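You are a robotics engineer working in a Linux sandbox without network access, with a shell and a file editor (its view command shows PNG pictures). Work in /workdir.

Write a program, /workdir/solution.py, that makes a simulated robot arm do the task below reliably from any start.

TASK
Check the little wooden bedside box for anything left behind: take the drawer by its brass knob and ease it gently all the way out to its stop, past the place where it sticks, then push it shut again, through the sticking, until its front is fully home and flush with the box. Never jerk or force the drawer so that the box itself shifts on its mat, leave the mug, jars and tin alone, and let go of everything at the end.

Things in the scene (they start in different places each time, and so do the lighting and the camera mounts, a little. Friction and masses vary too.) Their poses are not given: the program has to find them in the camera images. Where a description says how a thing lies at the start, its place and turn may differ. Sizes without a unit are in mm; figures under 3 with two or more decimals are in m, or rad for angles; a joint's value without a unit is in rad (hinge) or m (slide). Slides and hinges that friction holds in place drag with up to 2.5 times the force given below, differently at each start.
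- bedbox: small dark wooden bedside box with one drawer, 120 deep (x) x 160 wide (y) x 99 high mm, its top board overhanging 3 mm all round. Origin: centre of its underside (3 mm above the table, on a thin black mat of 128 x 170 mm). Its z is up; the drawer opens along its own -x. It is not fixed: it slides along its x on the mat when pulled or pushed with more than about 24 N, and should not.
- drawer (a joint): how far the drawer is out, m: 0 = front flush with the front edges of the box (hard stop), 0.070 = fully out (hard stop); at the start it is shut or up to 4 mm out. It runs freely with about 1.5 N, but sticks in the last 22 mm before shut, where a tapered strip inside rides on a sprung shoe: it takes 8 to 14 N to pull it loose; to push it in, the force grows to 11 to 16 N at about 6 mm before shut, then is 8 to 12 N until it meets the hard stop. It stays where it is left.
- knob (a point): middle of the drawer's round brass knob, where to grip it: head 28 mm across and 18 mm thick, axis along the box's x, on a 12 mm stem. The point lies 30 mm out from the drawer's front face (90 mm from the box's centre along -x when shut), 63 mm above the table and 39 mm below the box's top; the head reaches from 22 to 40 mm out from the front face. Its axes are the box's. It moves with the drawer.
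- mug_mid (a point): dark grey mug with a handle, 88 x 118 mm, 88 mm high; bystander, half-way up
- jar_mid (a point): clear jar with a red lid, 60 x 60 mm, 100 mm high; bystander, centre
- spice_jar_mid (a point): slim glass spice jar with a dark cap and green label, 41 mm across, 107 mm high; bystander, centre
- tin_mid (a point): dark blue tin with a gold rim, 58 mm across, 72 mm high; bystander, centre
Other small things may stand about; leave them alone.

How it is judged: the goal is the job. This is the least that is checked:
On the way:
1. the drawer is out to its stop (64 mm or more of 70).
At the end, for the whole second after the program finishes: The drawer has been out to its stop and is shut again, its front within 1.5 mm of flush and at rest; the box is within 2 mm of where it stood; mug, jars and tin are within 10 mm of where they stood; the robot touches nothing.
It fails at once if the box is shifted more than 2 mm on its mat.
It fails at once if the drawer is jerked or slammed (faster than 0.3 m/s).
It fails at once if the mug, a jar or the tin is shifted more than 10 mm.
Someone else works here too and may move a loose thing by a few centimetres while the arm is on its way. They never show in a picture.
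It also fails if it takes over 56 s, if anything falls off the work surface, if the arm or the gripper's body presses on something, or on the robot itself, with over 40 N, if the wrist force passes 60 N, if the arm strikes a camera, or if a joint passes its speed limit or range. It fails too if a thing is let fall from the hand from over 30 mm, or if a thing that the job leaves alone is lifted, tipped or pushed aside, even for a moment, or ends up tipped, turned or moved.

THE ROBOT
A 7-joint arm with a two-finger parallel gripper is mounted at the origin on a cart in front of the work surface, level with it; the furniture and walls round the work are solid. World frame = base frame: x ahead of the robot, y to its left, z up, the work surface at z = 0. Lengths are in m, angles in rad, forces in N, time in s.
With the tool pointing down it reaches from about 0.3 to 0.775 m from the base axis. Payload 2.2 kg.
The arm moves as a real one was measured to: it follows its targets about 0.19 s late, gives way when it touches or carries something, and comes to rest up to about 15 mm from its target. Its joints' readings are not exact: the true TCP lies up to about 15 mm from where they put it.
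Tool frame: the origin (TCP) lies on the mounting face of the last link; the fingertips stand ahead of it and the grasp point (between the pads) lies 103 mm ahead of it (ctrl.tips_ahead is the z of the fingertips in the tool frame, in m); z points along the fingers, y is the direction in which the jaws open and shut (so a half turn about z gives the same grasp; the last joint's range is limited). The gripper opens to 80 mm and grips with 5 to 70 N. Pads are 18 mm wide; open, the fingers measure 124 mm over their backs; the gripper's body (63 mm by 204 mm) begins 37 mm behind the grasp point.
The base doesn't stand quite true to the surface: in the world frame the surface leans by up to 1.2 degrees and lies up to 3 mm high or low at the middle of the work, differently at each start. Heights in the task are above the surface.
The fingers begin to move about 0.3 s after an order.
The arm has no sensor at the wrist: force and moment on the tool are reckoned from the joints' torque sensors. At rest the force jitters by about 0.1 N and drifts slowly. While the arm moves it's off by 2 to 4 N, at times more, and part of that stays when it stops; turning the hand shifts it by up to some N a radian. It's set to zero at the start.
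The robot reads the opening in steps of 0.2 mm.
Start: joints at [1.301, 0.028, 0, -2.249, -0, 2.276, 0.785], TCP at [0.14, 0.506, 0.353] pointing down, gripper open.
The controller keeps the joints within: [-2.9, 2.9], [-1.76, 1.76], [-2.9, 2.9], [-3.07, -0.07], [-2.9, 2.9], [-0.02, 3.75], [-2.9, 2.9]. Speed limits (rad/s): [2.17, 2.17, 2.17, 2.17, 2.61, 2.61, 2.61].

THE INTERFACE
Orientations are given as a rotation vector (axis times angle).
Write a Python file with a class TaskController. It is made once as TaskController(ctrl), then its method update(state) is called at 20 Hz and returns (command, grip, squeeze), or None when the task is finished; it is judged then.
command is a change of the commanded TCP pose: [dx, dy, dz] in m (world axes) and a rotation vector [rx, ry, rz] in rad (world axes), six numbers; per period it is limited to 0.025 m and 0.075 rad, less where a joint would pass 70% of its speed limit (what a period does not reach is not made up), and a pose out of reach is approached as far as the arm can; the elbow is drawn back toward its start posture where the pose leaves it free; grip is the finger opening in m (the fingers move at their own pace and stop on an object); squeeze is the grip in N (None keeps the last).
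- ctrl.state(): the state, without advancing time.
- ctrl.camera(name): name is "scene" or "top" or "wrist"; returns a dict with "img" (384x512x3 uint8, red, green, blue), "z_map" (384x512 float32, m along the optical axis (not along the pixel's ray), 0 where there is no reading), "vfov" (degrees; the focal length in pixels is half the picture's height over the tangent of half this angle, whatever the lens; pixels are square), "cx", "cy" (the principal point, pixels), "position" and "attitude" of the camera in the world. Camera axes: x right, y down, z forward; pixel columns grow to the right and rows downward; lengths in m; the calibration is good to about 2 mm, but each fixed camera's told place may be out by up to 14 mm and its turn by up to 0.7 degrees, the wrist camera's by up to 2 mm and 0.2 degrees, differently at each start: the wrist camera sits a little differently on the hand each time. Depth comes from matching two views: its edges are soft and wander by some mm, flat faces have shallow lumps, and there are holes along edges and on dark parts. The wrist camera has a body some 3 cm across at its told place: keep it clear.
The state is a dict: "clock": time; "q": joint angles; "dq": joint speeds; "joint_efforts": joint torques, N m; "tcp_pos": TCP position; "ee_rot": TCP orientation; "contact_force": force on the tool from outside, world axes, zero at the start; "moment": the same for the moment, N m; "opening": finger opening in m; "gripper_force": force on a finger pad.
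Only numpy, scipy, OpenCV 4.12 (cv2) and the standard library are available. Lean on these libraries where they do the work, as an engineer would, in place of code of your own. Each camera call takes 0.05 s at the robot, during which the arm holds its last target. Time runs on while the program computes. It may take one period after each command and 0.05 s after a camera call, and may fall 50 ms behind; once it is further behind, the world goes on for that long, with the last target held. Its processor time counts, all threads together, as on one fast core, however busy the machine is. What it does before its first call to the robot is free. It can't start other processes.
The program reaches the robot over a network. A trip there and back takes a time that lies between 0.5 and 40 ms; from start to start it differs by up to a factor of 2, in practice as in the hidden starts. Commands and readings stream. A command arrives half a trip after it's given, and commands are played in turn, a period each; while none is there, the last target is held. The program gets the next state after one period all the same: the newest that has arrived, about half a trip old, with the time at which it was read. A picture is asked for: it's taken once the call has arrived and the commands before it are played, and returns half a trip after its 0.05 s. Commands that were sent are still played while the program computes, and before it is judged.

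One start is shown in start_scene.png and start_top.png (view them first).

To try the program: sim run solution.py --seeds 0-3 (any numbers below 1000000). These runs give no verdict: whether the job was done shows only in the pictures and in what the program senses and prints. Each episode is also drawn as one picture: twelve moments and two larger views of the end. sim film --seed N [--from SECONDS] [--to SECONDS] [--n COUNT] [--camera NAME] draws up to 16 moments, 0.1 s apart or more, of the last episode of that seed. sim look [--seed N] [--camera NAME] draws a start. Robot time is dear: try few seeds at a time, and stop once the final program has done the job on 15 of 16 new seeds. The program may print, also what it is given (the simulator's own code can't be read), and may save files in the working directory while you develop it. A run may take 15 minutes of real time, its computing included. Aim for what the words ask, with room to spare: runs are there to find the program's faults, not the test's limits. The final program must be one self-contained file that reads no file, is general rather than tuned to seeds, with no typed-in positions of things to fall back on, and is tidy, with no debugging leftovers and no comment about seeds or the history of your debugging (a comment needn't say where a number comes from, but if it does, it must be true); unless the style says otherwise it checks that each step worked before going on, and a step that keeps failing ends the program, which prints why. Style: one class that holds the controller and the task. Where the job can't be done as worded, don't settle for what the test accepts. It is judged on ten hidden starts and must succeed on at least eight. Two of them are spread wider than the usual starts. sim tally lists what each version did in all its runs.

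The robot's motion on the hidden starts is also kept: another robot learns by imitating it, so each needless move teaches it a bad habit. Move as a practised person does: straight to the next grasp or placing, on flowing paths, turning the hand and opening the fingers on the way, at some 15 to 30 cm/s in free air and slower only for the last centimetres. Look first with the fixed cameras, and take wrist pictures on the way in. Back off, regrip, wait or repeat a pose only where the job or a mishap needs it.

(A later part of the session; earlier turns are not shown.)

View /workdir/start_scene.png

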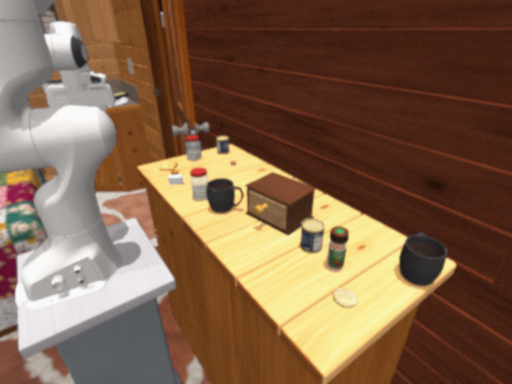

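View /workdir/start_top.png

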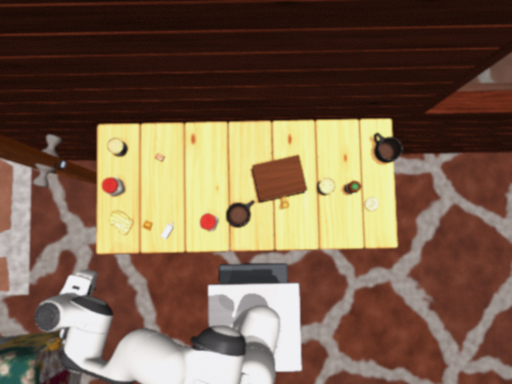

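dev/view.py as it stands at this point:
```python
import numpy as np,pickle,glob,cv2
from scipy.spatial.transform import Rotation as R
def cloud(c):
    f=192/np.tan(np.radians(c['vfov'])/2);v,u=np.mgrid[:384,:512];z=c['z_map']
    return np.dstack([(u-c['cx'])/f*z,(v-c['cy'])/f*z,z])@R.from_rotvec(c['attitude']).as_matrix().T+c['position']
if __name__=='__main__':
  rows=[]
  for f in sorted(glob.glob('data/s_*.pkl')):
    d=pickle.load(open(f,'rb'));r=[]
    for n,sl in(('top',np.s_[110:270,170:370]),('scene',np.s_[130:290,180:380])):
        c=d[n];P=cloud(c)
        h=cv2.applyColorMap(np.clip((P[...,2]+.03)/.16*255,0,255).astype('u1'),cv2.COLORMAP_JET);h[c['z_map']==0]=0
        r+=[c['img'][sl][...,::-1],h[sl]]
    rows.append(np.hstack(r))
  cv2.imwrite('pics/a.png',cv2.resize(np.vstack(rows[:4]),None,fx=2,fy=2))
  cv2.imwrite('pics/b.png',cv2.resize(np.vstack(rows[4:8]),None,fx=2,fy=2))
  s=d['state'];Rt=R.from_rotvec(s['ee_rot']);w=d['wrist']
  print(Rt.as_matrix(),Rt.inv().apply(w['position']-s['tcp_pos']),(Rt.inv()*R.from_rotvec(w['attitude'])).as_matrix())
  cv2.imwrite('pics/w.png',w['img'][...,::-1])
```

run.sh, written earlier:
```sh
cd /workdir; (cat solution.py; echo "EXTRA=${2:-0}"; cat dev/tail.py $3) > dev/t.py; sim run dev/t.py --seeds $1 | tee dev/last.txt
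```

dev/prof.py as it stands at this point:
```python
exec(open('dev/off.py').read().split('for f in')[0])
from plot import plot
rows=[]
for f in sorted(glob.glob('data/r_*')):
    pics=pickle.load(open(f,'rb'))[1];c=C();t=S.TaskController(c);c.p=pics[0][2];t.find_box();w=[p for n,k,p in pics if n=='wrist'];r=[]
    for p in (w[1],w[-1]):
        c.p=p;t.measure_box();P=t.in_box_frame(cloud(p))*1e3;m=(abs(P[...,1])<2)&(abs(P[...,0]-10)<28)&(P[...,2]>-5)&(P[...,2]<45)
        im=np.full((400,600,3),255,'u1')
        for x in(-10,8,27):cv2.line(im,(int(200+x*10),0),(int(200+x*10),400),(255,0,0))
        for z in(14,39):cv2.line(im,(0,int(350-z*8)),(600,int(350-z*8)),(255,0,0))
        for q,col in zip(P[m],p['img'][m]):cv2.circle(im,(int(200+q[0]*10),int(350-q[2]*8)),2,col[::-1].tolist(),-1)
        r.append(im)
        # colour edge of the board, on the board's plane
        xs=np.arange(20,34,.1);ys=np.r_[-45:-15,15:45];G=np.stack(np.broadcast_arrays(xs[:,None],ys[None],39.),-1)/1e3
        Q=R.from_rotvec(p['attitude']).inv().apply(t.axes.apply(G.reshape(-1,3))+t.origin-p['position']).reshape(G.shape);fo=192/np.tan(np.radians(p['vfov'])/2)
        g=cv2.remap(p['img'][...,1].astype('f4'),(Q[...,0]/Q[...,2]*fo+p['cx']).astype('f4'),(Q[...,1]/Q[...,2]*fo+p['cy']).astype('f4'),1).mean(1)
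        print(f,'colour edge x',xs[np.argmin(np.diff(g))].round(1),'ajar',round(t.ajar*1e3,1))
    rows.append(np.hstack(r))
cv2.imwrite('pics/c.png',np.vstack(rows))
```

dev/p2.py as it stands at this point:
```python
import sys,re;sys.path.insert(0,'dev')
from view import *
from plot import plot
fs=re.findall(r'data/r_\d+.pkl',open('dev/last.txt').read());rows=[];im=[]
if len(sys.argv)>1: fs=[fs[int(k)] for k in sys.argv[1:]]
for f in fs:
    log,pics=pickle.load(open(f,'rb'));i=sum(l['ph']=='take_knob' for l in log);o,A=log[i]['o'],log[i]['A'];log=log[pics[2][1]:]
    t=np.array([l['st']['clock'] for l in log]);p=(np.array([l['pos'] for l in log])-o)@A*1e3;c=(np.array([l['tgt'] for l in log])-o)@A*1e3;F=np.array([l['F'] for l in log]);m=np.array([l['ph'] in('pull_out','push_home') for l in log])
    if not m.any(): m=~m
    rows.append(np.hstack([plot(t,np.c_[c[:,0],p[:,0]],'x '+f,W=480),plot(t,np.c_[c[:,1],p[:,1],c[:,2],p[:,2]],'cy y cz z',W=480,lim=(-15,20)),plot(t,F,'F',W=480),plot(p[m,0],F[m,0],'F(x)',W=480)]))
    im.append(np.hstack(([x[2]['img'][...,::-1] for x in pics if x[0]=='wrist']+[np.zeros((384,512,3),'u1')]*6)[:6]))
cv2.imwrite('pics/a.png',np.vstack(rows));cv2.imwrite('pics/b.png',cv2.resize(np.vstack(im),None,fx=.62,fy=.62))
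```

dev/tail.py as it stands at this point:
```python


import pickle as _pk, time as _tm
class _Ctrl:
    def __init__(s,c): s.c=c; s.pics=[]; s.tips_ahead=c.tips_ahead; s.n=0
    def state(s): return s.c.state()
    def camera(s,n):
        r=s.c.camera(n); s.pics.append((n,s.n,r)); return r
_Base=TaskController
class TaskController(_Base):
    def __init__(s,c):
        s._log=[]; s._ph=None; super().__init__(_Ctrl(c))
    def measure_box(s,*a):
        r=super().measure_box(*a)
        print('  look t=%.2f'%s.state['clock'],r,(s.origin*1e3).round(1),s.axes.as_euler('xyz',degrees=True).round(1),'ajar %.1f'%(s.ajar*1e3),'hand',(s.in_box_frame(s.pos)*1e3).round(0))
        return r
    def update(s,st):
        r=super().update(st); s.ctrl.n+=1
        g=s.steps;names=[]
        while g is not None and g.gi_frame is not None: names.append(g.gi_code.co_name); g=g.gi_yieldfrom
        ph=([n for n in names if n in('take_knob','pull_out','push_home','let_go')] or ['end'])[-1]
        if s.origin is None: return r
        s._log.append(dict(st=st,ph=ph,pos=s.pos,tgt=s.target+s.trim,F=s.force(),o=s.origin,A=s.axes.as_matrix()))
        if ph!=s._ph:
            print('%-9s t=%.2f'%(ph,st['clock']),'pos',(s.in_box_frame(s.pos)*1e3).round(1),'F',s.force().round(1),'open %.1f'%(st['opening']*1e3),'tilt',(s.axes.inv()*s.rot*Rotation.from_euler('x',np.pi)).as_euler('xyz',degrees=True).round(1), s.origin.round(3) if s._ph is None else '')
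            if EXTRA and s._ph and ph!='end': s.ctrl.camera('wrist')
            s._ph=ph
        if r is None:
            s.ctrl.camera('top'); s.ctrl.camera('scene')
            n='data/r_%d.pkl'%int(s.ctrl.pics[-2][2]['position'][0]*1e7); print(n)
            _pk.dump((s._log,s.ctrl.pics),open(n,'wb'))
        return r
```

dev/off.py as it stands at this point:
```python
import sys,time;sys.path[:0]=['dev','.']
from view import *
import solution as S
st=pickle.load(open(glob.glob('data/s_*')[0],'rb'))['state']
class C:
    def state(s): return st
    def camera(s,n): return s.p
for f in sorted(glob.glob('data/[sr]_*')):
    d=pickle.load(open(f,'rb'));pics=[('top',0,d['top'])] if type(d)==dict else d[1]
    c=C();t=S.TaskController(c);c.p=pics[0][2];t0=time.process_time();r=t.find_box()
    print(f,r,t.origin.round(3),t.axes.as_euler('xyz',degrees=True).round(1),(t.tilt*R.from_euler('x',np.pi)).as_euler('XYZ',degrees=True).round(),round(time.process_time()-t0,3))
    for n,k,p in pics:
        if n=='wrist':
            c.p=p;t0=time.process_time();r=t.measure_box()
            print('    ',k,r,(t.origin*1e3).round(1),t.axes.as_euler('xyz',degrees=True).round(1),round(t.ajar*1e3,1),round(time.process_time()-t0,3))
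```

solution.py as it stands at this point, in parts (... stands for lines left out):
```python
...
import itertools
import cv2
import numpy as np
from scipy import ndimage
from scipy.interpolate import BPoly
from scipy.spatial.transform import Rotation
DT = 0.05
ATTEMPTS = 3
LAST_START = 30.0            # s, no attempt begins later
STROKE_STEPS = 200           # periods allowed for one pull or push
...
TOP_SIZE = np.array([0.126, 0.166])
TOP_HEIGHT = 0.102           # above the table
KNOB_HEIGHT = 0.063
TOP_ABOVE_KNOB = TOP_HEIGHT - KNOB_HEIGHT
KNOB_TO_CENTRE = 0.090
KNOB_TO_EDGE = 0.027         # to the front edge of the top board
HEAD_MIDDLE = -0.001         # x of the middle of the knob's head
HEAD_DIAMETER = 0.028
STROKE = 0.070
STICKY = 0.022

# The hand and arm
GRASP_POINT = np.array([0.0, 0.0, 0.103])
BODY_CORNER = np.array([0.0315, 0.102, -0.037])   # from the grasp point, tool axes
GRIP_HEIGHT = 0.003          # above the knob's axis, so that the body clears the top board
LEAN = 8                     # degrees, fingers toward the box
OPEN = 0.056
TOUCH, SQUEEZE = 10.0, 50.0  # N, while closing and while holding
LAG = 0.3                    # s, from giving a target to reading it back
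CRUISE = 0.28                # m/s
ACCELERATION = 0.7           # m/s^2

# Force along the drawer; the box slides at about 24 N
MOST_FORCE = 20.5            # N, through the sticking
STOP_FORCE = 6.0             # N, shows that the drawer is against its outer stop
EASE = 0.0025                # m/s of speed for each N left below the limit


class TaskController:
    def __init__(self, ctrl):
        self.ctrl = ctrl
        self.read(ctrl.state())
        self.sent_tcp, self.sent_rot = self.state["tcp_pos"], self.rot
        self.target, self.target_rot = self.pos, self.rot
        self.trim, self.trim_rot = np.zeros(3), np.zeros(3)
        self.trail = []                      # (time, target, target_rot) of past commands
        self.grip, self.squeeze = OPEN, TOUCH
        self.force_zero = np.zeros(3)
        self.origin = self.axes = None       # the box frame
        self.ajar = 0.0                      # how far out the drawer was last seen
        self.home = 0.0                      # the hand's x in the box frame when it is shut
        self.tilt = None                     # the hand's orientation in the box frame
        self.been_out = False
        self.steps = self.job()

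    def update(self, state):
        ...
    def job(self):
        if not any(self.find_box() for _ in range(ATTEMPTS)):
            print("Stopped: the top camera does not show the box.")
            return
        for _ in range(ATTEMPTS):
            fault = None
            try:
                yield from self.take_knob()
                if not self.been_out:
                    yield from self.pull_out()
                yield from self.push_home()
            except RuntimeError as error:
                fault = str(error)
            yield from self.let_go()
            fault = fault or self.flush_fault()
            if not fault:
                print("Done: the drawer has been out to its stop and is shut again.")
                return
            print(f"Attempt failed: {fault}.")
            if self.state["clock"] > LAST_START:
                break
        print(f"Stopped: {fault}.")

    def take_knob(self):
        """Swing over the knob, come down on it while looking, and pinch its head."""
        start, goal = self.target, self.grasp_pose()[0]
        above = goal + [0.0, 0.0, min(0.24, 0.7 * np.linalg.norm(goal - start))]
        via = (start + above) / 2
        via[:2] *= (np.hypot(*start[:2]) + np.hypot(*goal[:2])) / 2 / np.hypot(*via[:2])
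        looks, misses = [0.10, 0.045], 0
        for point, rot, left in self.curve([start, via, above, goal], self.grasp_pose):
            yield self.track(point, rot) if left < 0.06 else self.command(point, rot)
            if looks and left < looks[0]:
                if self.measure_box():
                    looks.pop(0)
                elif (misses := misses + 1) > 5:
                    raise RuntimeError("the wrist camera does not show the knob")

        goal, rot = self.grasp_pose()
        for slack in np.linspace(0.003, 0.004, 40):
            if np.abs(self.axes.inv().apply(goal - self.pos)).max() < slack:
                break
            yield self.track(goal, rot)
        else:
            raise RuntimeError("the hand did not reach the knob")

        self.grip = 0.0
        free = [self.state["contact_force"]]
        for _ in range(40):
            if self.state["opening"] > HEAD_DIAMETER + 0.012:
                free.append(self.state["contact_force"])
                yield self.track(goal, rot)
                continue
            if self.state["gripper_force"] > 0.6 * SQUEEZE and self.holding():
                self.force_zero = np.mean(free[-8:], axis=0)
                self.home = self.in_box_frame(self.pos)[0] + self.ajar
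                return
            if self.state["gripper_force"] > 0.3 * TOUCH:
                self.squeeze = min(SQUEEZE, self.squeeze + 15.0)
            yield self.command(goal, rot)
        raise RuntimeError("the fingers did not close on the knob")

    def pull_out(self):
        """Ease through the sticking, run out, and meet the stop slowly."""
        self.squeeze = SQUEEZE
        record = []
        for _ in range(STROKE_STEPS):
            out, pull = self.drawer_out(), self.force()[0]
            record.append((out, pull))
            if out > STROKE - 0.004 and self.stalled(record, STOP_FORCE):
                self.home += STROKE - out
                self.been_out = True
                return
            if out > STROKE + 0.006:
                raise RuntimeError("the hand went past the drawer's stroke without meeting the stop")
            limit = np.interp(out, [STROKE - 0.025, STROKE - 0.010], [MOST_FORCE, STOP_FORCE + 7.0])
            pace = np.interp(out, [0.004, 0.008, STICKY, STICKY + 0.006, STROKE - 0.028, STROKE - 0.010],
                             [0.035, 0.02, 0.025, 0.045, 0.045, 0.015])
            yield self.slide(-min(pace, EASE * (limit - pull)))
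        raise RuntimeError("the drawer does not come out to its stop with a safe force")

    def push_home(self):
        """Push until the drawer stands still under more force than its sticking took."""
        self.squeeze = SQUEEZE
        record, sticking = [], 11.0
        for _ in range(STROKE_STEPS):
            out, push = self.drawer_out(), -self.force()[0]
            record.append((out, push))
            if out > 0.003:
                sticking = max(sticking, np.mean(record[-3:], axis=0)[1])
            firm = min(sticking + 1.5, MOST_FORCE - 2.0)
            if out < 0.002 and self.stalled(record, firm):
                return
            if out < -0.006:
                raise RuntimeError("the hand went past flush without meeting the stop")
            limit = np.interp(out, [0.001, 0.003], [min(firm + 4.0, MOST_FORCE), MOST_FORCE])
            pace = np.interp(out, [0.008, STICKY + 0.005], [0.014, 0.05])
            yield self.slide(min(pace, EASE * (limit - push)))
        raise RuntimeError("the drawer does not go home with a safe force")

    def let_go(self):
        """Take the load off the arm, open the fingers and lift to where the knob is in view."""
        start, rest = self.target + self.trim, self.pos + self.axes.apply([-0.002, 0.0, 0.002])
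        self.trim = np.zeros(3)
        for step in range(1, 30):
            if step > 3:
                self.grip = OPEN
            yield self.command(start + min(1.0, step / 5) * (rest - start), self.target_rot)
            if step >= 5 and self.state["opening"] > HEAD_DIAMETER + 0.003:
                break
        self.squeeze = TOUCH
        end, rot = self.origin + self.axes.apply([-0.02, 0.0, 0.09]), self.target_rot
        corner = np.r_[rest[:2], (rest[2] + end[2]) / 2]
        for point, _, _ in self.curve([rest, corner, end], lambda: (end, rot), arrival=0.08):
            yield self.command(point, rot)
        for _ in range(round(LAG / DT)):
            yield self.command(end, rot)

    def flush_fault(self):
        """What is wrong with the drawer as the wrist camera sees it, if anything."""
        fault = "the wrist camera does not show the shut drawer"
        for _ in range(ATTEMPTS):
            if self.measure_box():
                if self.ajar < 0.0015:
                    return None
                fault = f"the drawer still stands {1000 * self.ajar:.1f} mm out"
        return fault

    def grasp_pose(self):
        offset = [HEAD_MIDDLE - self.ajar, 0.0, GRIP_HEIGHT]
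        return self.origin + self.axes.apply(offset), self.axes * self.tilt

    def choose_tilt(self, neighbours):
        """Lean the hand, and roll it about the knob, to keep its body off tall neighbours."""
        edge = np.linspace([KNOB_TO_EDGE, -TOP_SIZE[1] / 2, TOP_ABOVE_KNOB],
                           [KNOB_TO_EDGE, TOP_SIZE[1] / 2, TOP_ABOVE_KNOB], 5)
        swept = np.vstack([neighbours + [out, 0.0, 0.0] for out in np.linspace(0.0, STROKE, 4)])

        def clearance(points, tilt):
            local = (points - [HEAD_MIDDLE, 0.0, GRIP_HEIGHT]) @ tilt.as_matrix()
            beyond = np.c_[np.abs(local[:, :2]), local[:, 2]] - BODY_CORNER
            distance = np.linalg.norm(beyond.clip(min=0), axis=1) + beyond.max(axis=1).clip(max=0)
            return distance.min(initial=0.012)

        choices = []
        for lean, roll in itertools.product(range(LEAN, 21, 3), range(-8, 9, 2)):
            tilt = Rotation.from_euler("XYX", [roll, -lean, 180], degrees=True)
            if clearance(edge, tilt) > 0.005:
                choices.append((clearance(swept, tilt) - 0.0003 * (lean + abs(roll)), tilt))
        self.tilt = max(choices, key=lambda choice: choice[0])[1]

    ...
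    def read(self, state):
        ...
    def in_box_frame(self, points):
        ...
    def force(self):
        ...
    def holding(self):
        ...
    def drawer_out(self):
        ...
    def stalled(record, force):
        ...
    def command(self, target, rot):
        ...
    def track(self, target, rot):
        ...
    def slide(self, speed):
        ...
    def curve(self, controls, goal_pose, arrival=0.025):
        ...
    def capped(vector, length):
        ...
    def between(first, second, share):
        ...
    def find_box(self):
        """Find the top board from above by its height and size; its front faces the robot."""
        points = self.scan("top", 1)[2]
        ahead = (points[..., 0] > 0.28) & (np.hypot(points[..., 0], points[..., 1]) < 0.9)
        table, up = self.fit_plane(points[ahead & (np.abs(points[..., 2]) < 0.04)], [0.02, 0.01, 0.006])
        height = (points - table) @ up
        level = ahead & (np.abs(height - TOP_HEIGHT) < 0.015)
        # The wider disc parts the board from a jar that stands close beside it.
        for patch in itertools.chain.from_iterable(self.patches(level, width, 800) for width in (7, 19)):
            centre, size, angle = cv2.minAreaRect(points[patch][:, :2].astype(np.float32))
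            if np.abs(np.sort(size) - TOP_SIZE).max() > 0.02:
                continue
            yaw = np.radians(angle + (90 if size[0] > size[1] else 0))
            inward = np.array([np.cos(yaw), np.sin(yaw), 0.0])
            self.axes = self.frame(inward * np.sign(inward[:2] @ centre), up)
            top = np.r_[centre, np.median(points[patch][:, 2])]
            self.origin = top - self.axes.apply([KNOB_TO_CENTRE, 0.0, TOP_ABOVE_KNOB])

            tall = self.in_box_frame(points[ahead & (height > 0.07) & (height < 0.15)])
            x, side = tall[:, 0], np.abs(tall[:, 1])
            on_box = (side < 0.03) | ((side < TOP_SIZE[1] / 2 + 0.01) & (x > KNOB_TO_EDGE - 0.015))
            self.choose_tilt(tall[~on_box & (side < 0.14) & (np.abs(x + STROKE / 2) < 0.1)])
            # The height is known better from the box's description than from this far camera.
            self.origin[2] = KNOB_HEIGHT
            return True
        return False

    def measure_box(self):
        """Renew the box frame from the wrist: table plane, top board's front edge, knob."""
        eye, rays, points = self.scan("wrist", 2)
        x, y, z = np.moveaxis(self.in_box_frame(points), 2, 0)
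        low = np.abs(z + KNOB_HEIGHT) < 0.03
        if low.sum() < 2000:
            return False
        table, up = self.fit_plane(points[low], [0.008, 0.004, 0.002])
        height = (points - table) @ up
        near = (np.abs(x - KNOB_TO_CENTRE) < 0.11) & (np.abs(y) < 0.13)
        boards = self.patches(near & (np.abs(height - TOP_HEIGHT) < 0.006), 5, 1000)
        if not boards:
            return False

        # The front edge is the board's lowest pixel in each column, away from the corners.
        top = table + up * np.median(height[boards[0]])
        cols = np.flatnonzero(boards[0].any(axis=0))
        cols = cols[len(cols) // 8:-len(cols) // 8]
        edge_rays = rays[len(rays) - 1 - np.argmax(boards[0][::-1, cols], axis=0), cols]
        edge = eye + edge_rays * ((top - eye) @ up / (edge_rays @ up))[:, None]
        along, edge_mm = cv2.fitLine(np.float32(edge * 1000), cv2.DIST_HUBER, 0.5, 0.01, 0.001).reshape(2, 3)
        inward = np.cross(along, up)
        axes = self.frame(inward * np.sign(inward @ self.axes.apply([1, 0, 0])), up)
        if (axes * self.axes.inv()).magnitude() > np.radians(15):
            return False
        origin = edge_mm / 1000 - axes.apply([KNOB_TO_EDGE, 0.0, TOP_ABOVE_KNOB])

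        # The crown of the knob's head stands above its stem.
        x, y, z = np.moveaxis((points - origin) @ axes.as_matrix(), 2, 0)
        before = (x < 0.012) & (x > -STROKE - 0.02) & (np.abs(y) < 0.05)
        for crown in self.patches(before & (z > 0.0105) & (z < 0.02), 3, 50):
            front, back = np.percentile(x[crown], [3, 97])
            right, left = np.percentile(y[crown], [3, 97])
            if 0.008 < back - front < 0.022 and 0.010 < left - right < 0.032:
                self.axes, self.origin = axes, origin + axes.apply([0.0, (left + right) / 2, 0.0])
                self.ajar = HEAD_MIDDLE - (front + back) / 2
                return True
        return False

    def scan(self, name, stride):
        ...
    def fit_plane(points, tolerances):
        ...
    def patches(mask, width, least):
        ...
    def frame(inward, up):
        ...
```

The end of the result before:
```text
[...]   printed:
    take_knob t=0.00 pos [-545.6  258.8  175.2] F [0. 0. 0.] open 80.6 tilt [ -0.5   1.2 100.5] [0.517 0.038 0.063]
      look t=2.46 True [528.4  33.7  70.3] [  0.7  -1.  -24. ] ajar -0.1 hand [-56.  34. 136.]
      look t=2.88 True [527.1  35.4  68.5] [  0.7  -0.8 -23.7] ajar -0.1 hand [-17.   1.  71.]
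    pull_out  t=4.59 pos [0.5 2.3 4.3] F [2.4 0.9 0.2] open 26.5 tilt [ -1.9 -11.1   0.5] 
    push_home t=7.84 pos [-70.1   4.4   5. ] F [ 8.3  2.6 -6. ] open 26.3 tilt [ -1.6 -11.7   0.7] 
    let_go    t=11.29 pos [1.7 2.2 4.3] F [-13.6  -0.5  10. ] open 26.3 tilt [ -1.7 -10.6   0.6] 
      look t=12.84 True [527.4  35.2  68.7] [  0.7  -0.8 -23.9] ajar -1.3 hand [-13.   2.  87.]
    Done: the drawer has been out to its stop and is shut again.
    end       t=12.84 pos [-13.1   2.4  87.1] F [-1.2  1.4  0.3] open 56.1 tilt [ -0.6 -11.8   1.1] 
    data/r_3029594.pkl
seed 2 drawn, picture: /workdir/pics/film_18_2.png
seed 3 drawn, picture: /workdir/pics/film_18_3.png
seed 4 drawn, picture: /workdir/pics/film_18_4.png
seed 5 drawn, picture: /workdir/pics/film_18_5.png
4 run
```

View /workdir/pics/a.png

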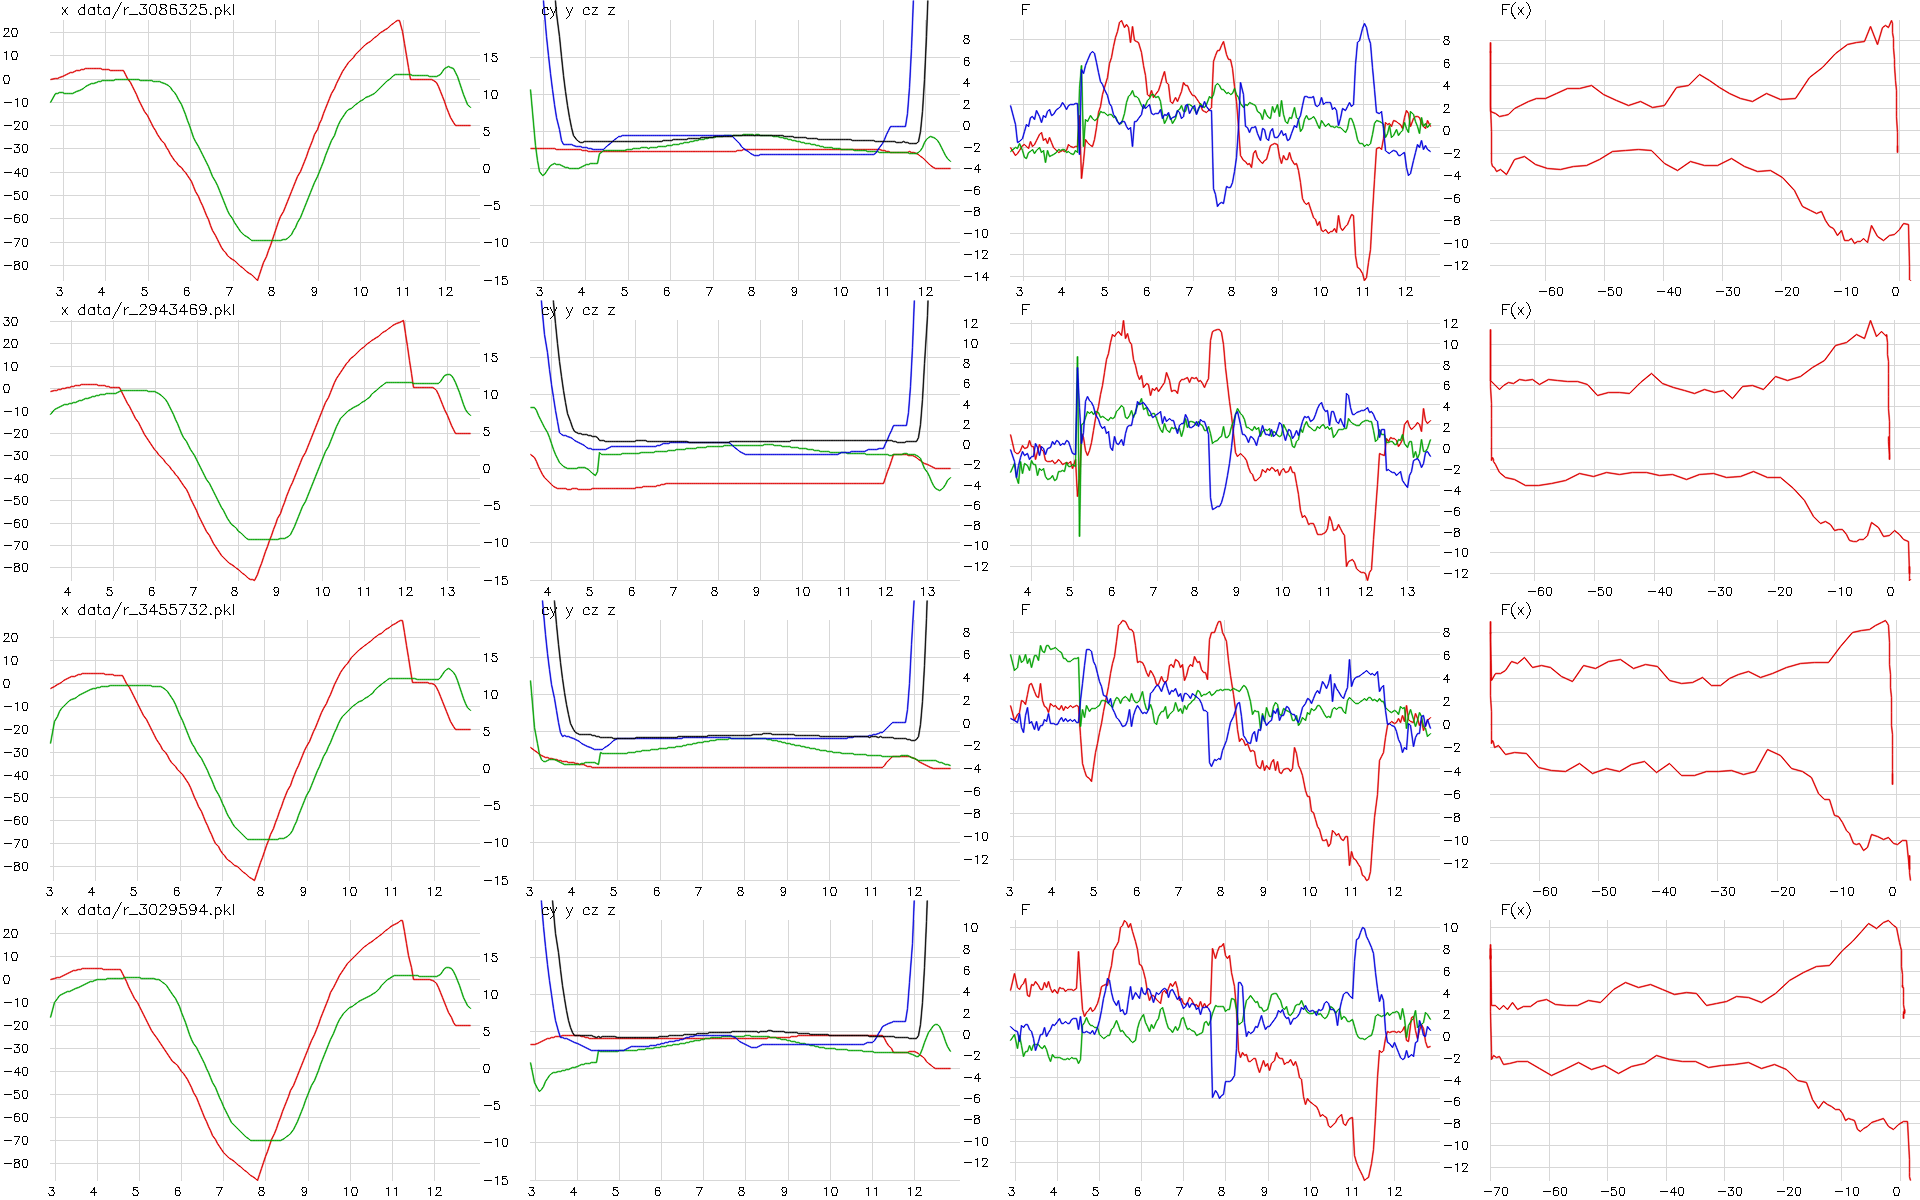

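```bash
cd /workdir; cat > dev/chk.py <<'E'
exec(open('dev/off.py').read().split('for f in')[0])
d=pickle.load(open(glob.glob('data/s_*')[0],'rb'));Rt=R.from_rotvec(st['ee_rot']);w=d['wrist']
pc=Rt.inv().apply(w['position']-st['tcp_pos']);rc=(Rt.inv()*R.from_rotvec(w['attitude'])).as_rotvec()
for f in sorted(glob.glob('data/r_*')):
    log,pics=pickle.load(open(f,'rb'));p=dict(pics[1][2],position=pc,attitude=rc);P=cloud(p)*1e3
    m=(p['z_map']>0)&(P[...,2]<110)&(P[...,2]>100);q=P[m];a=q[q[:,1]>0];b=q[q[:,1]<0]
    print(f,'inner',np.percentile(a[:,1],2).round(1),np.percentile(b[:,1],98).round(1),'med',np.median(a,0).round(1),np.median(b,0).round(1))
E
python3 dev/chk.py
cat > dev/diff.py <<'E'
import sys,re;sys.path.insert(0,'dev')
from view import *
T=[]
for f in re.findall(r'data/r_\d+.pkl',open('dev/last.txt').read()):
    log,pics=pickle.load(open(f,'rb'));a=pics[0][2]['img'][110:260,90:410];b=pics[-2][2]['img'][110:260,90:410]
    T.append(np.vstack([a,cv2.absdiff(a,b)])[...,::-1])
    m=[l for l in log if l['ph'] in('pull_out','push_home')];q=np.array([l['st']['q'] for l in log])
    if m:
        p=np.array([l['pos'] for l in m]);F=np.array([l['F'] for l in m]);print(f,'vmax %.3f'%(np.linalg.norm(np.diff(p,axis=0),axis=1)/np.diff([l['st']['clock'] for l in m])).max(),'stroke %.1f'%(1e3*np.ptp(p@m[0]['A'][:,0])),'Fx',F[:,0].min().round(1),F[:,0].max().round(1),'q4',q[:,3].min().round(2),'q5',abs(q[:,4]).max().round(2),'q7',q[:,6].max().round(2))
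while len(T)%4:T.append(T[0]*0)
cv2.imwrite('pics/d.png',cv2.resize(np.vstack([np.hstack(T[i:i+4]) for i in range(0,len(T),4)]),None,fx=1.5,fy=1.5))
E
python3 dev/diff.py; sim film --seed 5 --from 4 --to 13 --n 6 --camera scene
```

View /workdir/pics/d.png

View /workdir/pics/film_18_3.png

```text
data/r_2943469.pkl inner 28.2 -26.9 med [  9.6  31.9 103.9] [  9.7 -30.9 103.9]
data/r_3029594.pkl inner 28.5 -26.6 med [ 10.8  32.9 104.6] [ 11.2 -32.3 104.2]
data/r_3047065.pkl inner 27.7 -27.5 med [  9.4  31.1 104.1] [  9.4 -32.1 104.2]
data/r_3086325.pkl inner 28.4 -26.9 med [  7.8  33.  104.6] [  8.1 -31.9 104.3]
data/r_3316251.pkl inner 28.9 -26.4 med [  9.2  32.1 103.9] [  9.3 -30.8 103.5]
data/r_3455732.pkl inner 28.1 -27.0 med [  9.9  32.  104.9] [ 10.  -31.6 104.8]
data/r_3086325.pkl vmax 0.049 stroke 71.3 Fx -13.3 9.8 q4 -2.72 q5 0.16 q7 1.39
data/r_2943469.pkl vmax 0.046 stroke 70.1 Fx -12.6 12.3 q4 -2.62 q5 0.5 q7 1.0
data/r_3455732.pkl vmax 0.047 stroke 70.6 Fx -13.4 9.1 q4 -2.52 q5 0.19 q7 1.16
data/r_3029594.pkl vmax 0.049 stroke 71.8 Fx -13.2 10.7 q4 -2.59 q5 0.26 q7 1.67
picture: /workdir/pics/part_0_5.png
```

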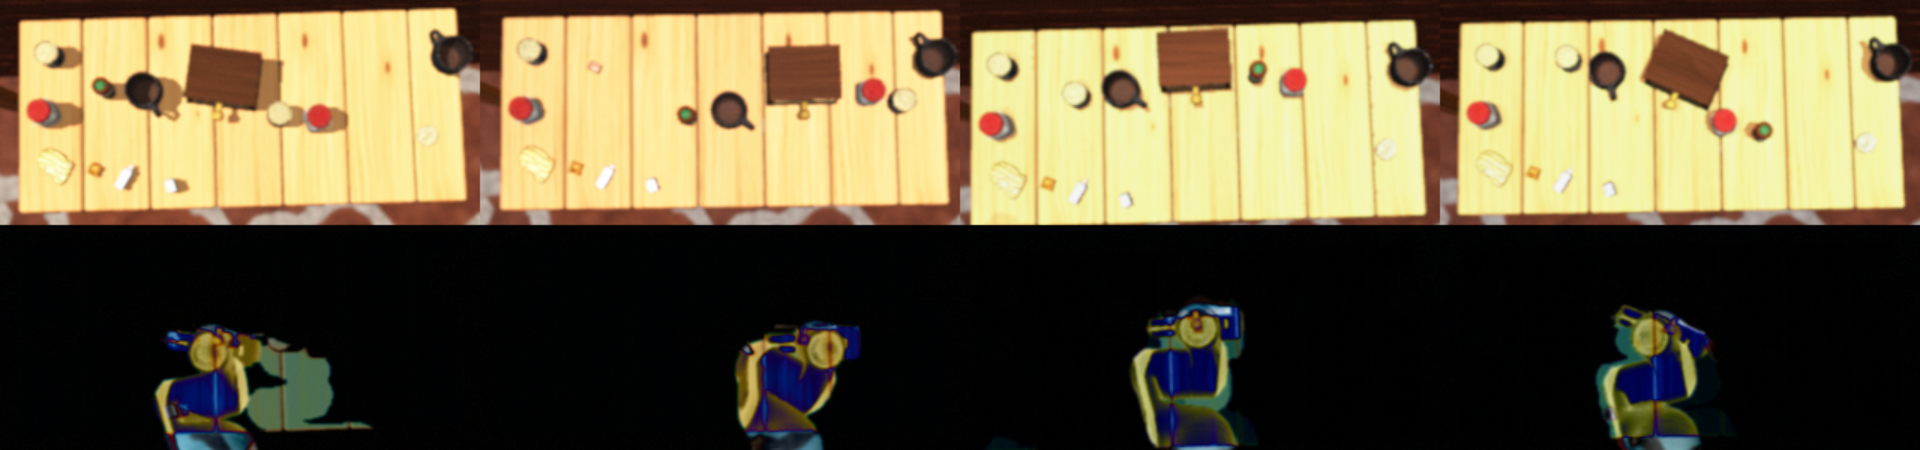

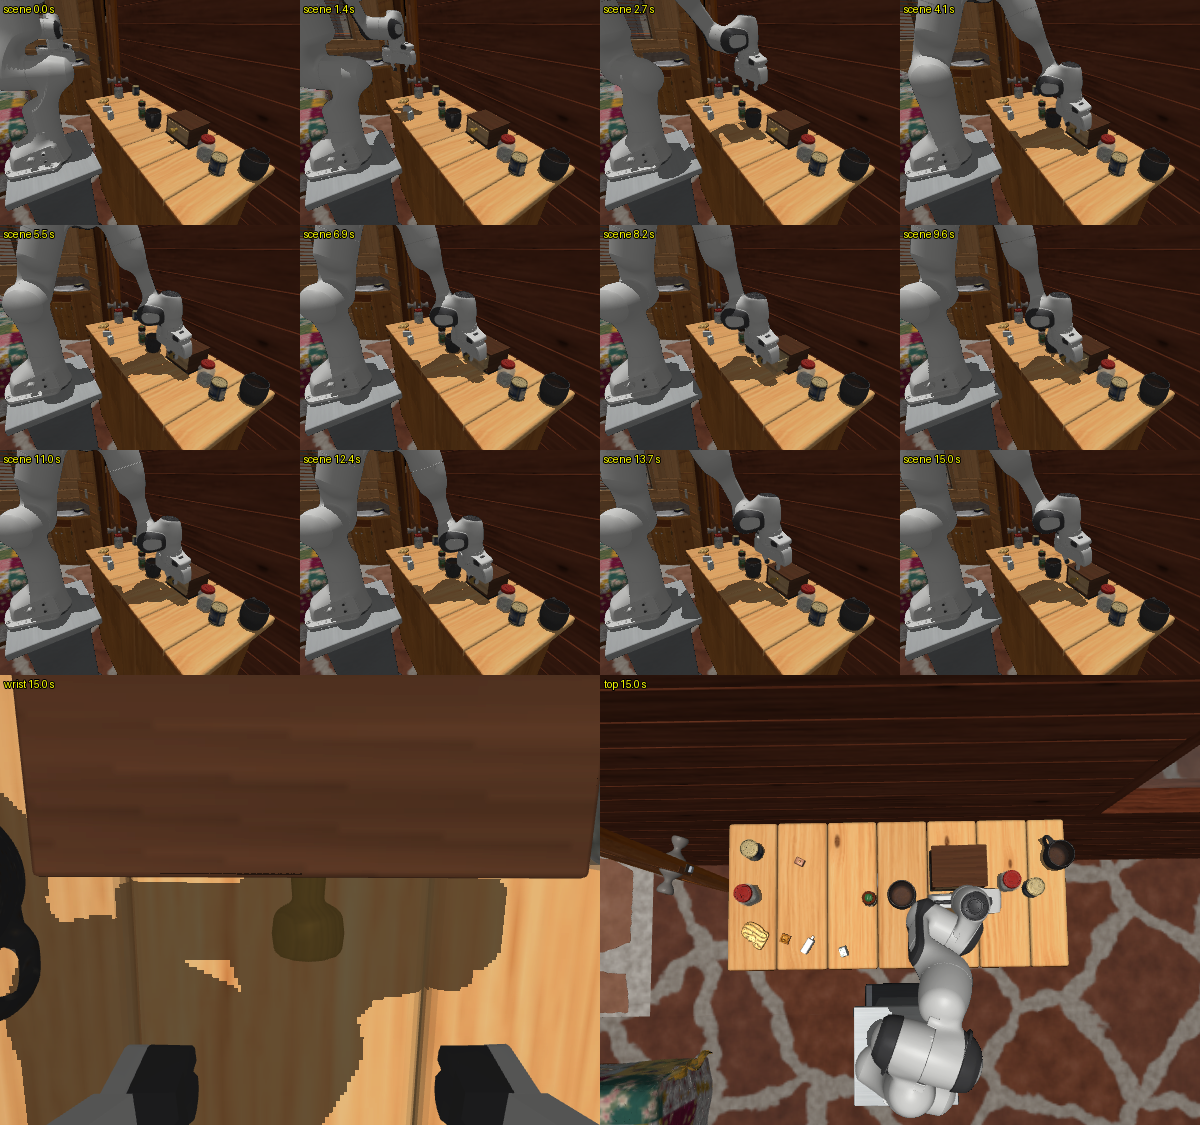

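```bash
cd /workdir; python3 - <<'E'
s=open('solution.py').read()
def rep(a,b):
    global s
    assert s.count(a)==1,a
    s=s.replace(a,b)
a=s.index("        looks, misses =");b=s.index("        goal, rot = self.grasp_pose()\n        for slack")
s=s[:a]+'''        recheck = np.linalg.norm(goal - start) > 0.2
        looks, misses = [0.10, 0.045], 0
        free = self.state["contact_force"]
        for point, rot, left in self.curve([start, via, above, goal], self.grasp_pose):
            if left > 0.06:
                free = self.state["contact_force"]
                yield self.command(point, rot)
            elif np.linalg.norm(self.state["contact_force"] - free) < BUMP_FORCE:
                yield self.track(point, rot)
            else:
                raise RuntimeError("the hand met something on its way to the knob")
            if recheck and left < 0.18:      # a neighbour may have been moved meanwhile
                recheck = False
                self.note_neighbours(self.scan("top", 1)[2])
                self.choose_tilt()
            elif looks and left < looks[0]:
                if self.measure_box():
                    looks.pop(0)
                elif (misses := misses + 1) > 5:
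                    raise RuntimeError("the wrist camera does not show the knob")

'''+s[b:]
rep('''    def take_knob(self):
        """Swing over the knob, come down on it while looking, and pinch its head."""''','''    def approach(self):
        """Swing over the knob and come down on it, looking on the way."""''')
rep('''reach the knob")

        self.grip = 0.0''','''reach the knob")

    def take_knob(self):
        """Close lightly on the knob's head, then squeeze; zero the force while still free."""
        goal, rot = self.grasp_pose()
        self.grip = 0.0''')
rep("                yield from self.take_knob()\n","                yield from self.approach()\n                yield from self.take_knob()\n")
rep('''            return
        for _ in range(ATTEMPTS):
            fault = None''','''            return
        self.choose_tilt()
        for _ in range(ATTEMPTS):
            fault = None''')
rep("            fault = fault or self.flush_fault()\n","            seen_fault = self.flush_fault()\n            fault = fault or seen_fault\n")
a=s.index("            self.origin = top - self.axes");b=s.index("    def measure_box")
s=s[:a]+'''            origin = top - self.axes.apply([KNOB_TO_CENTRE, 0.0, TOP_ABOVE_KNOB])
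            self.from_above = origin, self.axes
            # The height is known better from the box's description than from this far camera.
            self.origin = np.r_[origin[:2], KNOB_HEIGHT]
            self.note_neighbours(points)
            return True
        return False

    def note_neighbours(self, points):
        """Keep the top camera's points on tall things beside the hand's way."""
        origin, axes = self.from_above
        local = (points - origin) @ axes.as_matrix()
        x, side, height = local[..., 0], np.abs(local[..., 1]), local[..., 2] + KNOB_HEIGHT
        on_box = (side < 0.03) | ((side < TOP_SIZE[1] / 2 + 0.01) & (x > KNOB_TO_EDGE - 0.015))
        tall = ~on_box & (height > 0.07) & (height < 0.15) & (side < 0.16) & (np.abs(x) < 0.14)
        self.neighbours = np.vstack([self.neighbours] + [local[patch] for patch in self.patches(tall, 3, 10)])

'''+s[b:]
rep("def choose_tilt(self, neighbours)","def choose_tilt(self)")
rep("np.vstack([neighbours +","np.vstack([self.neighbours +")
rep("        self.ajar = 0.0     ","""        self.from_above = None               # the box frame as the top camera sees it
        self.neighbours = np.empty((0, 3))   # points on tall things, in the box frame
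        self.ajar = 0.0     """)
rep("        self.been_out = False\n","        self.sticking = LEAST_STICKING       # the most force that pushing has taken\n        self.been_out = False\n")
rep("STOP_FORCE = 6.0","LEAST_STICKING = 11.0        # N, on the way in\nSTOP_FORCE = 6.0")
rep("MOST_FORCE = 20.5","MOST_FORCE = 20.0")
rep("LAG = 0.3 ","BUMP_FORCE = 15.0            # N, ends an approach\nLAG = 0.3 ")
rep("STICKY = 0.022\n","STICKY = 0.022\nFLUSH = 0.001\n")
rep("self.ajar < 0.0015","self.ajar < FLUSH")
rep("record, sticking = [], 11.0","record = []")
rep("sticking = max(sticking,","self.sticking = max(self.sticking,")
rep("min(sticking + 1.5","min(self.sticking + 1.5")
rep("self.stalled(record, firm):\n","self.stalled(record, firm):\n                self.sticking = firm         # a second push, if needed, is a little firmer\n")
rep("            yield self.slide(min(pace, EASE * (limit - push)))","""            still_pulling = out > STROKE - 0.002 and push < -4.0
            yield self.slide(0.08 if still_pulling else min(pace, EASE * (limit - push)))""")
rep("self.ajar = HEAD_MIDDLE - (front + back) / 2","self.ajar = -(front + back) / 2")
rep("# The crown of the knob's head stands above its stem.","# The crown of the head stands above the stem, and appears centred on the knob point.")
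rep("corner = np.r_[rest[:2], (rest[2] + end[2]) / 2]","corner = rest + self.axes.apply([-0.015, 0.0, (end[2] - rest[2]) / 2])")
open('solution.py','w').write(s)
E
sed -i "s/in('take_knob',/in('approach','take_knob',/" dev/tail.py; sed -i "s/l\['ph'\]=='take_knob'/l['ph'] in('approach','take_knob')/" dev/p2.py; sed -i 's/r=t.find_box()/r=t.find_box();t.choose_tilt()/' dev/off.py
OMP_NUM_THREADS=1 python3 dev/off.py | grep data
cat > dev/fault.py <<'E'

_B2=TaskController
class TaskController(_B2):
    _f=0
    def find_box(s):
        r=super().find_box(); s.origin=s.origin+[-.015,.025,0]; return r
    def drawer_out(s):
        o=super().drawer_out()
        if s._f==0 and o>.04: s._f=1; raise RuntimeError('injected in pull')
        if s._f==1 and s.been_out and o<.006: s._f=2; raise RuntimeError('injected in push')
        return o
E
bash dev/run.sh 0-1 0 dev/fault.py
```

```text
data/r_2943469.pkl True [ 0.484 -0.19   0.063] [-0.2 -0.8  3.1] [ 0. -8.  0.] 0.065
data/r_3029594.pkl True [0.517 0.038 0.063] [  0.8   0.7 -25.9] [ -2. -11.  -0.] 0.051
data/r_3047065.pkl True [0.427 0.123 0.063] [  1.1  -0.8 -10.7] [ 0. -8.  0.] 0.057
data/r_3086325.pkl True [0.49  0.076 0.063] [ 1.  -0.2 -9.3] [ 0. -8.  0.] 0.053
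data/r_3316251.pkl True [ 0.545 -0.072  0.063] [ -0.3   0.7 -14.7] [ 0. -8.  0.] 0.056
data/r_3455732.pkl True [0.537 0.022 0.063] [-0.1  1.1 -0.3] [ 0. -8.  0.] 0.047
data/s_2943469.pkl True [ 0.481 -0.187  0.063] [-0.1 -0.8  1.4] [ 0. -8.  0.] 0.048
data/s_3029594.pkl True [0.517 0.037 0.063] [  0.8   0.8 -27.3] [ -2. -11.  -0.] 0.048
data/s_3047065.pkl True [0.427 0.12  0.063] [ 1.1 -0.9 -9. ] [ 0. -8.  0.] 0.051
data/s_3086325.pkl True [0.491 0.076 0.063] [ 1.  -0.2 -9.6] [ 0. -8.  0.] 0.044
data/s_3316251.pkl True [ 0.548 -0.076  0.063] [ -0.3   0.8 -14.2] [ 0. -8.  0.] 0.04
data/s_3322682.pkl True [ 0.572 -0.077  0.063] [ 0.7  0.3 -0.9] [ 0. -8.  0.] 0.045
data/s_3455732.pkl True [0.535 0.023 0.063] [-0.1  1.2 -1.7] [ 0. -8.  0.] 0.048
data/s_3501251.pkl True [0.526 0.114 0.063] [ 0.4  1.3 -4.3] [ 0. -8.  0.] 0.051
seed 0: ran (24.55 s)
  peaks (forces smoothed over 0.04 s; joint_speed as a share of its limit): {'wrist_N': 13.74, 'joint_speed': 0.28}
  printed:
    approach  t=0.00 pos [-411.7  566.5  175.9] F [0. 0. 0.] open 80.6 tilt [-0.5  0.9 73.9] [ 0.557 -0.054  0.063]
      look t=2.89 True [576.1 -77.8  73.3] [-0.3 -0.8 -1.6] ajar 0.1 hand [-50.  78. 129.]
      look t=3.27 True [575.4 -77.4  72. ] [-0.3 -0.7 -1. ] ajar 0.3 hand [-25.  25.  76.]
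    take_knob t=4.24 pos [-1.5  1.   5.5] F [ 6.8 -6.9  1.2] open 56.1 tilt [ 0.1 -7.7 -0.2] 
    pull_out  t=5.04 pos [0.9 2.6 3.4] F [-5.3  2.5  5.7] open 26.7 tilt [ 0.5 -8.1  0.6] 
    let_go    t=7.04 pos [-40.4   3.7   3.5] F [2.6 2.7 3. ] open 26.5 tilt [ 0.4 -8.9  0.5] 
      look t=8.69 True [575.2 -77.8  71.9] [-0.3 -0.7 -1.3] ajar 48.9 hand [-19.   3.  87.]
      look t=8.69 True [575.2 -78.2  71.9] [-0.3 -0.7 -1.5] ajar 48.4 hand [-19.   3.  87.]
      look t=8.69 True [575.2 -78.1  71.9] [-0.3 -0.7 -1.3] ajar 48.5 hand [-19.   3.  87.]
    Attempt failed: injected in pull.
    approach  t=8.69 pos [-18.6   2.9  87.5] F [-0.5  0.2 -0. ] open 56.1 tilt [ 0.4 -9.8  1. ] 
      look t=8.96 True [575.2 -78.3  71.9] [-0.3 -0.7 -1.3] ajar 48.7 hand [-19.   2.  87.]
      look t=9.43 True [574.9 -77.   71.7] [-0.3 -0.8 -1.3] ajar 48.0 hand [-33.  -1.  74.]
    take_knob t=10.56 pos [-52.2  -0.1   4.2] F [0.1 0.5 1. ] open 56.1 tilt [-0.2 -7.9  0.5] 
    pull_out  t=11.31 pos [-48.7   3.3   3.9] F [-2.3  0.7 -0.4] open 26.7 tilt [ 0.2 -8.1  0.1] 
    push_home t=13.06 pos [-70.1   4.    3.9] F [ 9.2  1.2 -1.9] open 26.5 tilt [ 0.2 -9.3 -0.2] 
    let_go    t=15.61 pos [-5.8  2.2  3.8] F [-8.9  0.6  2.4] open 26.5 tilt [ 0.6 -8.1  0. ] 
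      look t=17.21 True [575.4 -78.2  71.8] [-0.3 -0.8 -1.5] ajar 2.9 hand [-12.   3.  88.]
      look t=17.21 True [575.6 -78.   71.8] [-0.3 -0.8 -1.2] ajar 2.7 hand [-13.   3.  88.]
      look t=17.21 True [575.3 -77.9  71.8] [-0.3 -0.8 -1.2] ajar 2.5 hand [-12.   3.  88.]
    Attempt failed: injected in push.
    approach  t=17.21 pos [-12.4   2.5  88.1] F [-0.1  0.2 -0.6] open 56.1 tilt [ 0.4 -9.8 -0. ] 
      look t=17.48 True [575.4 -77.8  71.8] [-0.3 -0.8 -1.2] ajar 2.7 hand [-15.   3.  86.]
      look t=17.90 True [575.4 -77.9  71.6] [-0.3 -0.8 -1.1] ajar 2.7 hand [-17.   3.  78.]
    take_knob t=18.88 pos [-5.  -0.5  5.5] F [ 0.  -0.9 -1.3] open 56.1 tilt [ 0.3 -7.8 -0.1] 
    push_home t=19.62 pos [-2.4  3.   4.3] F [-0.8  3.1  3.4] open 26.7 tilt [ 0.2 -8.   0.1] 
    let_go    t=21.43 pos [0.7 2.8 4.5] F [-12.9   3.2   5.5] open 26.5 tilt [ 0.2 -7.3  0.1] 
      look t=23.02 True [575.2 -77.8  71.7] [-0.3 -0.8 -1.2] ajar -0.1 hand [-11.   1.  88.]
    Done: the drawer has been out to its stop and is shut again.
    end       t=23.02 pos [-11.5   0.7  88. ] F [-0.6 -0.9  1.6] open 56.1 tilt [-0.2 -9.7 -0.1] 
    data/r_3322682.pkl
seed 1: ran (24.07 s)
  peaks (forces smoothed over 0.04 s; joint_speed as a share of its limit): {'wrist_N': 15.17, 'joint_speed': 0.25}
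  printed:
    approach  t=0.00 pos [-348.8  407.2  174. ] F [0. 0. 0.] open 80.6 tilt [-1.4  0.3 71.1] [0.508 0.122 0.063]
      look t=2.33 True [545.1  85.   69.9] [-0.7 -0.2 -0.2] ajar 1.4 hand [-64.  71. 131.]
      look t=2.69 True [544.1  86.9  68.5] [-0.7 -0.1  0.3] ajar 1.8 hand [-33.  21.  73.]
    take_knob t=3.66 pos [-3.5  0.7  5.4] F [-6.6  1.9 -1.1] open 56.1 tilt [-0.1 -7.7 -0.1] 
    pull_out  t=4.41 pos [-1.4 -0.3  4.1] F [-5.4 -1.   4.3] open 26.7 tilt [ 0.4 -7.9 -0.1] 
    let_go    t=6.46 pos [-40.9   1.2   4.3] F [ 3.3 -0.6  3.4] open 26.5 tilt [ 0.4 -9.   0. ] 
      look t=8.06 True [544.3  85.6  68.3] [-0.8 -0.1  0.1] ajar 47.4 hand [-20.   2.  87.]
      look t=8.06 True [544.2  85.5  68.3] [-0.8 -0.1  0.1] ajar 47.3 hand [-20.   2.  87.]
      look t=8.06 True [544.1  85.9  68.3] [-0.8 -0.1  0.4] ajar 47.2 hand [-19.   1.  87.]
    Attempt failed: injected in pull.
    approach  t=8.06 pos [-19.5   1.3  87.3] F [ 0.6 -2.6  1.3] open 56.1 tilt [ 0.9 -9.5  0.3] 
      look t=8.31 True [544.3  85.8  68.4] [-0.8 -0.   0.2] ajar 47.3 hand [-20.   1.  87.]
      look t=8.78 True [543.7  86.9  68.2] [-0.7 -0.1  0.2] ajar 47.0 hand [-34.  -2.  73.]
    take_knob t=9.84 pos [-51.   -0.7   4.7] F [-0.4 -1.4  2.5] open 56.1 tilt [-0.1 -7.9  0.2] 
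    pull_out  t=10.59 pos [-48.    1.1   4. ] F [-1.1 -0.2  2.3] open 26.7 tilt [ 0.1 -8.   0.1] 
    push_home t=12.44 pos [-71.2   2.1   4.1] F [10.1  0.4 -3.6] open 26.5 tilt [ 0.4 -9.3  0.1] 
    let_go    t=15.14 pos [-6.7 -0.1  3.7] F [-9.6 -1.4  2.5] open 26.5 tilt [-0.5 -7.9 -0. ] 
      look t=16.69 True [544.3  85.5  68.2] [-0.8 -0.1 -0.2] ajar 3.2 hand [-13.  -0.  88.]
      look t=16.69 True [544.4  85.5  68.2] [-0.8 -0.1  0.2] ajar 3.1 hand [-13.   0.  88.]
      look t=16.69 True [544.1  85.8  68.2] [-0.8 -0.2  0. ] ajar 2.8 hand [-13.  -0.  88.]
    Attempt failed: injected in push.
    approach  t=16.69 pos [-12.6  -0.4  88.2] F [-0.3  0.5  0.5] open 56.1 tilt [ 0.3 -9.6 -0.3] 
      look t=16.94 True [544.4  85.8  68.2] [-0.8 -0.1  0.1] ajar 3.2 hand [-16.  -0.  86.]
      look t=17.36 True [544.1  85.6  68.1] [-0.7 -0.1  0.1] ajar 3.1 hand [-17.  -1.  78.]
    take_knob t=18.32 pos [-5.2 -0.6  5.8] F [ 0.3 -1.3  0.5] open 56.1 tilt [-0.3 -7.9 -0.2] 
    push_home t=19.07 pos [-3.1  1.   4.3] F [-0.5 -1.2  2.1] open 26.7 tilt [-0.1 -8.   0. ] 
    let_go    t=21.02 pos [0.5 0.7 4.5] F [-13.1  -1.6   5.1] open 26.5 tilt [-0.2 -7.3  0.1] 
      look t=22.57 True [544.1  85.2  68.2] [-0.8 -0.1  0.1] ajar -0.5 hand [-12.  -1.  88.]
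    Done: the drawer has been out to its stop and is shut again.
    end       t=22.57 pos [-12.1  -1.2  88. ] F [0.3 1.8 0.2] open 56.1 tilt [ 0.6 -9.7 -0.2] 
    data/r_3501251.pkl
seed 0 drawn, picture: /workdir/pics/film_20_0.png
seed 1 drawn, picture: /workdir/pics/film_20_1.png
2 run
```

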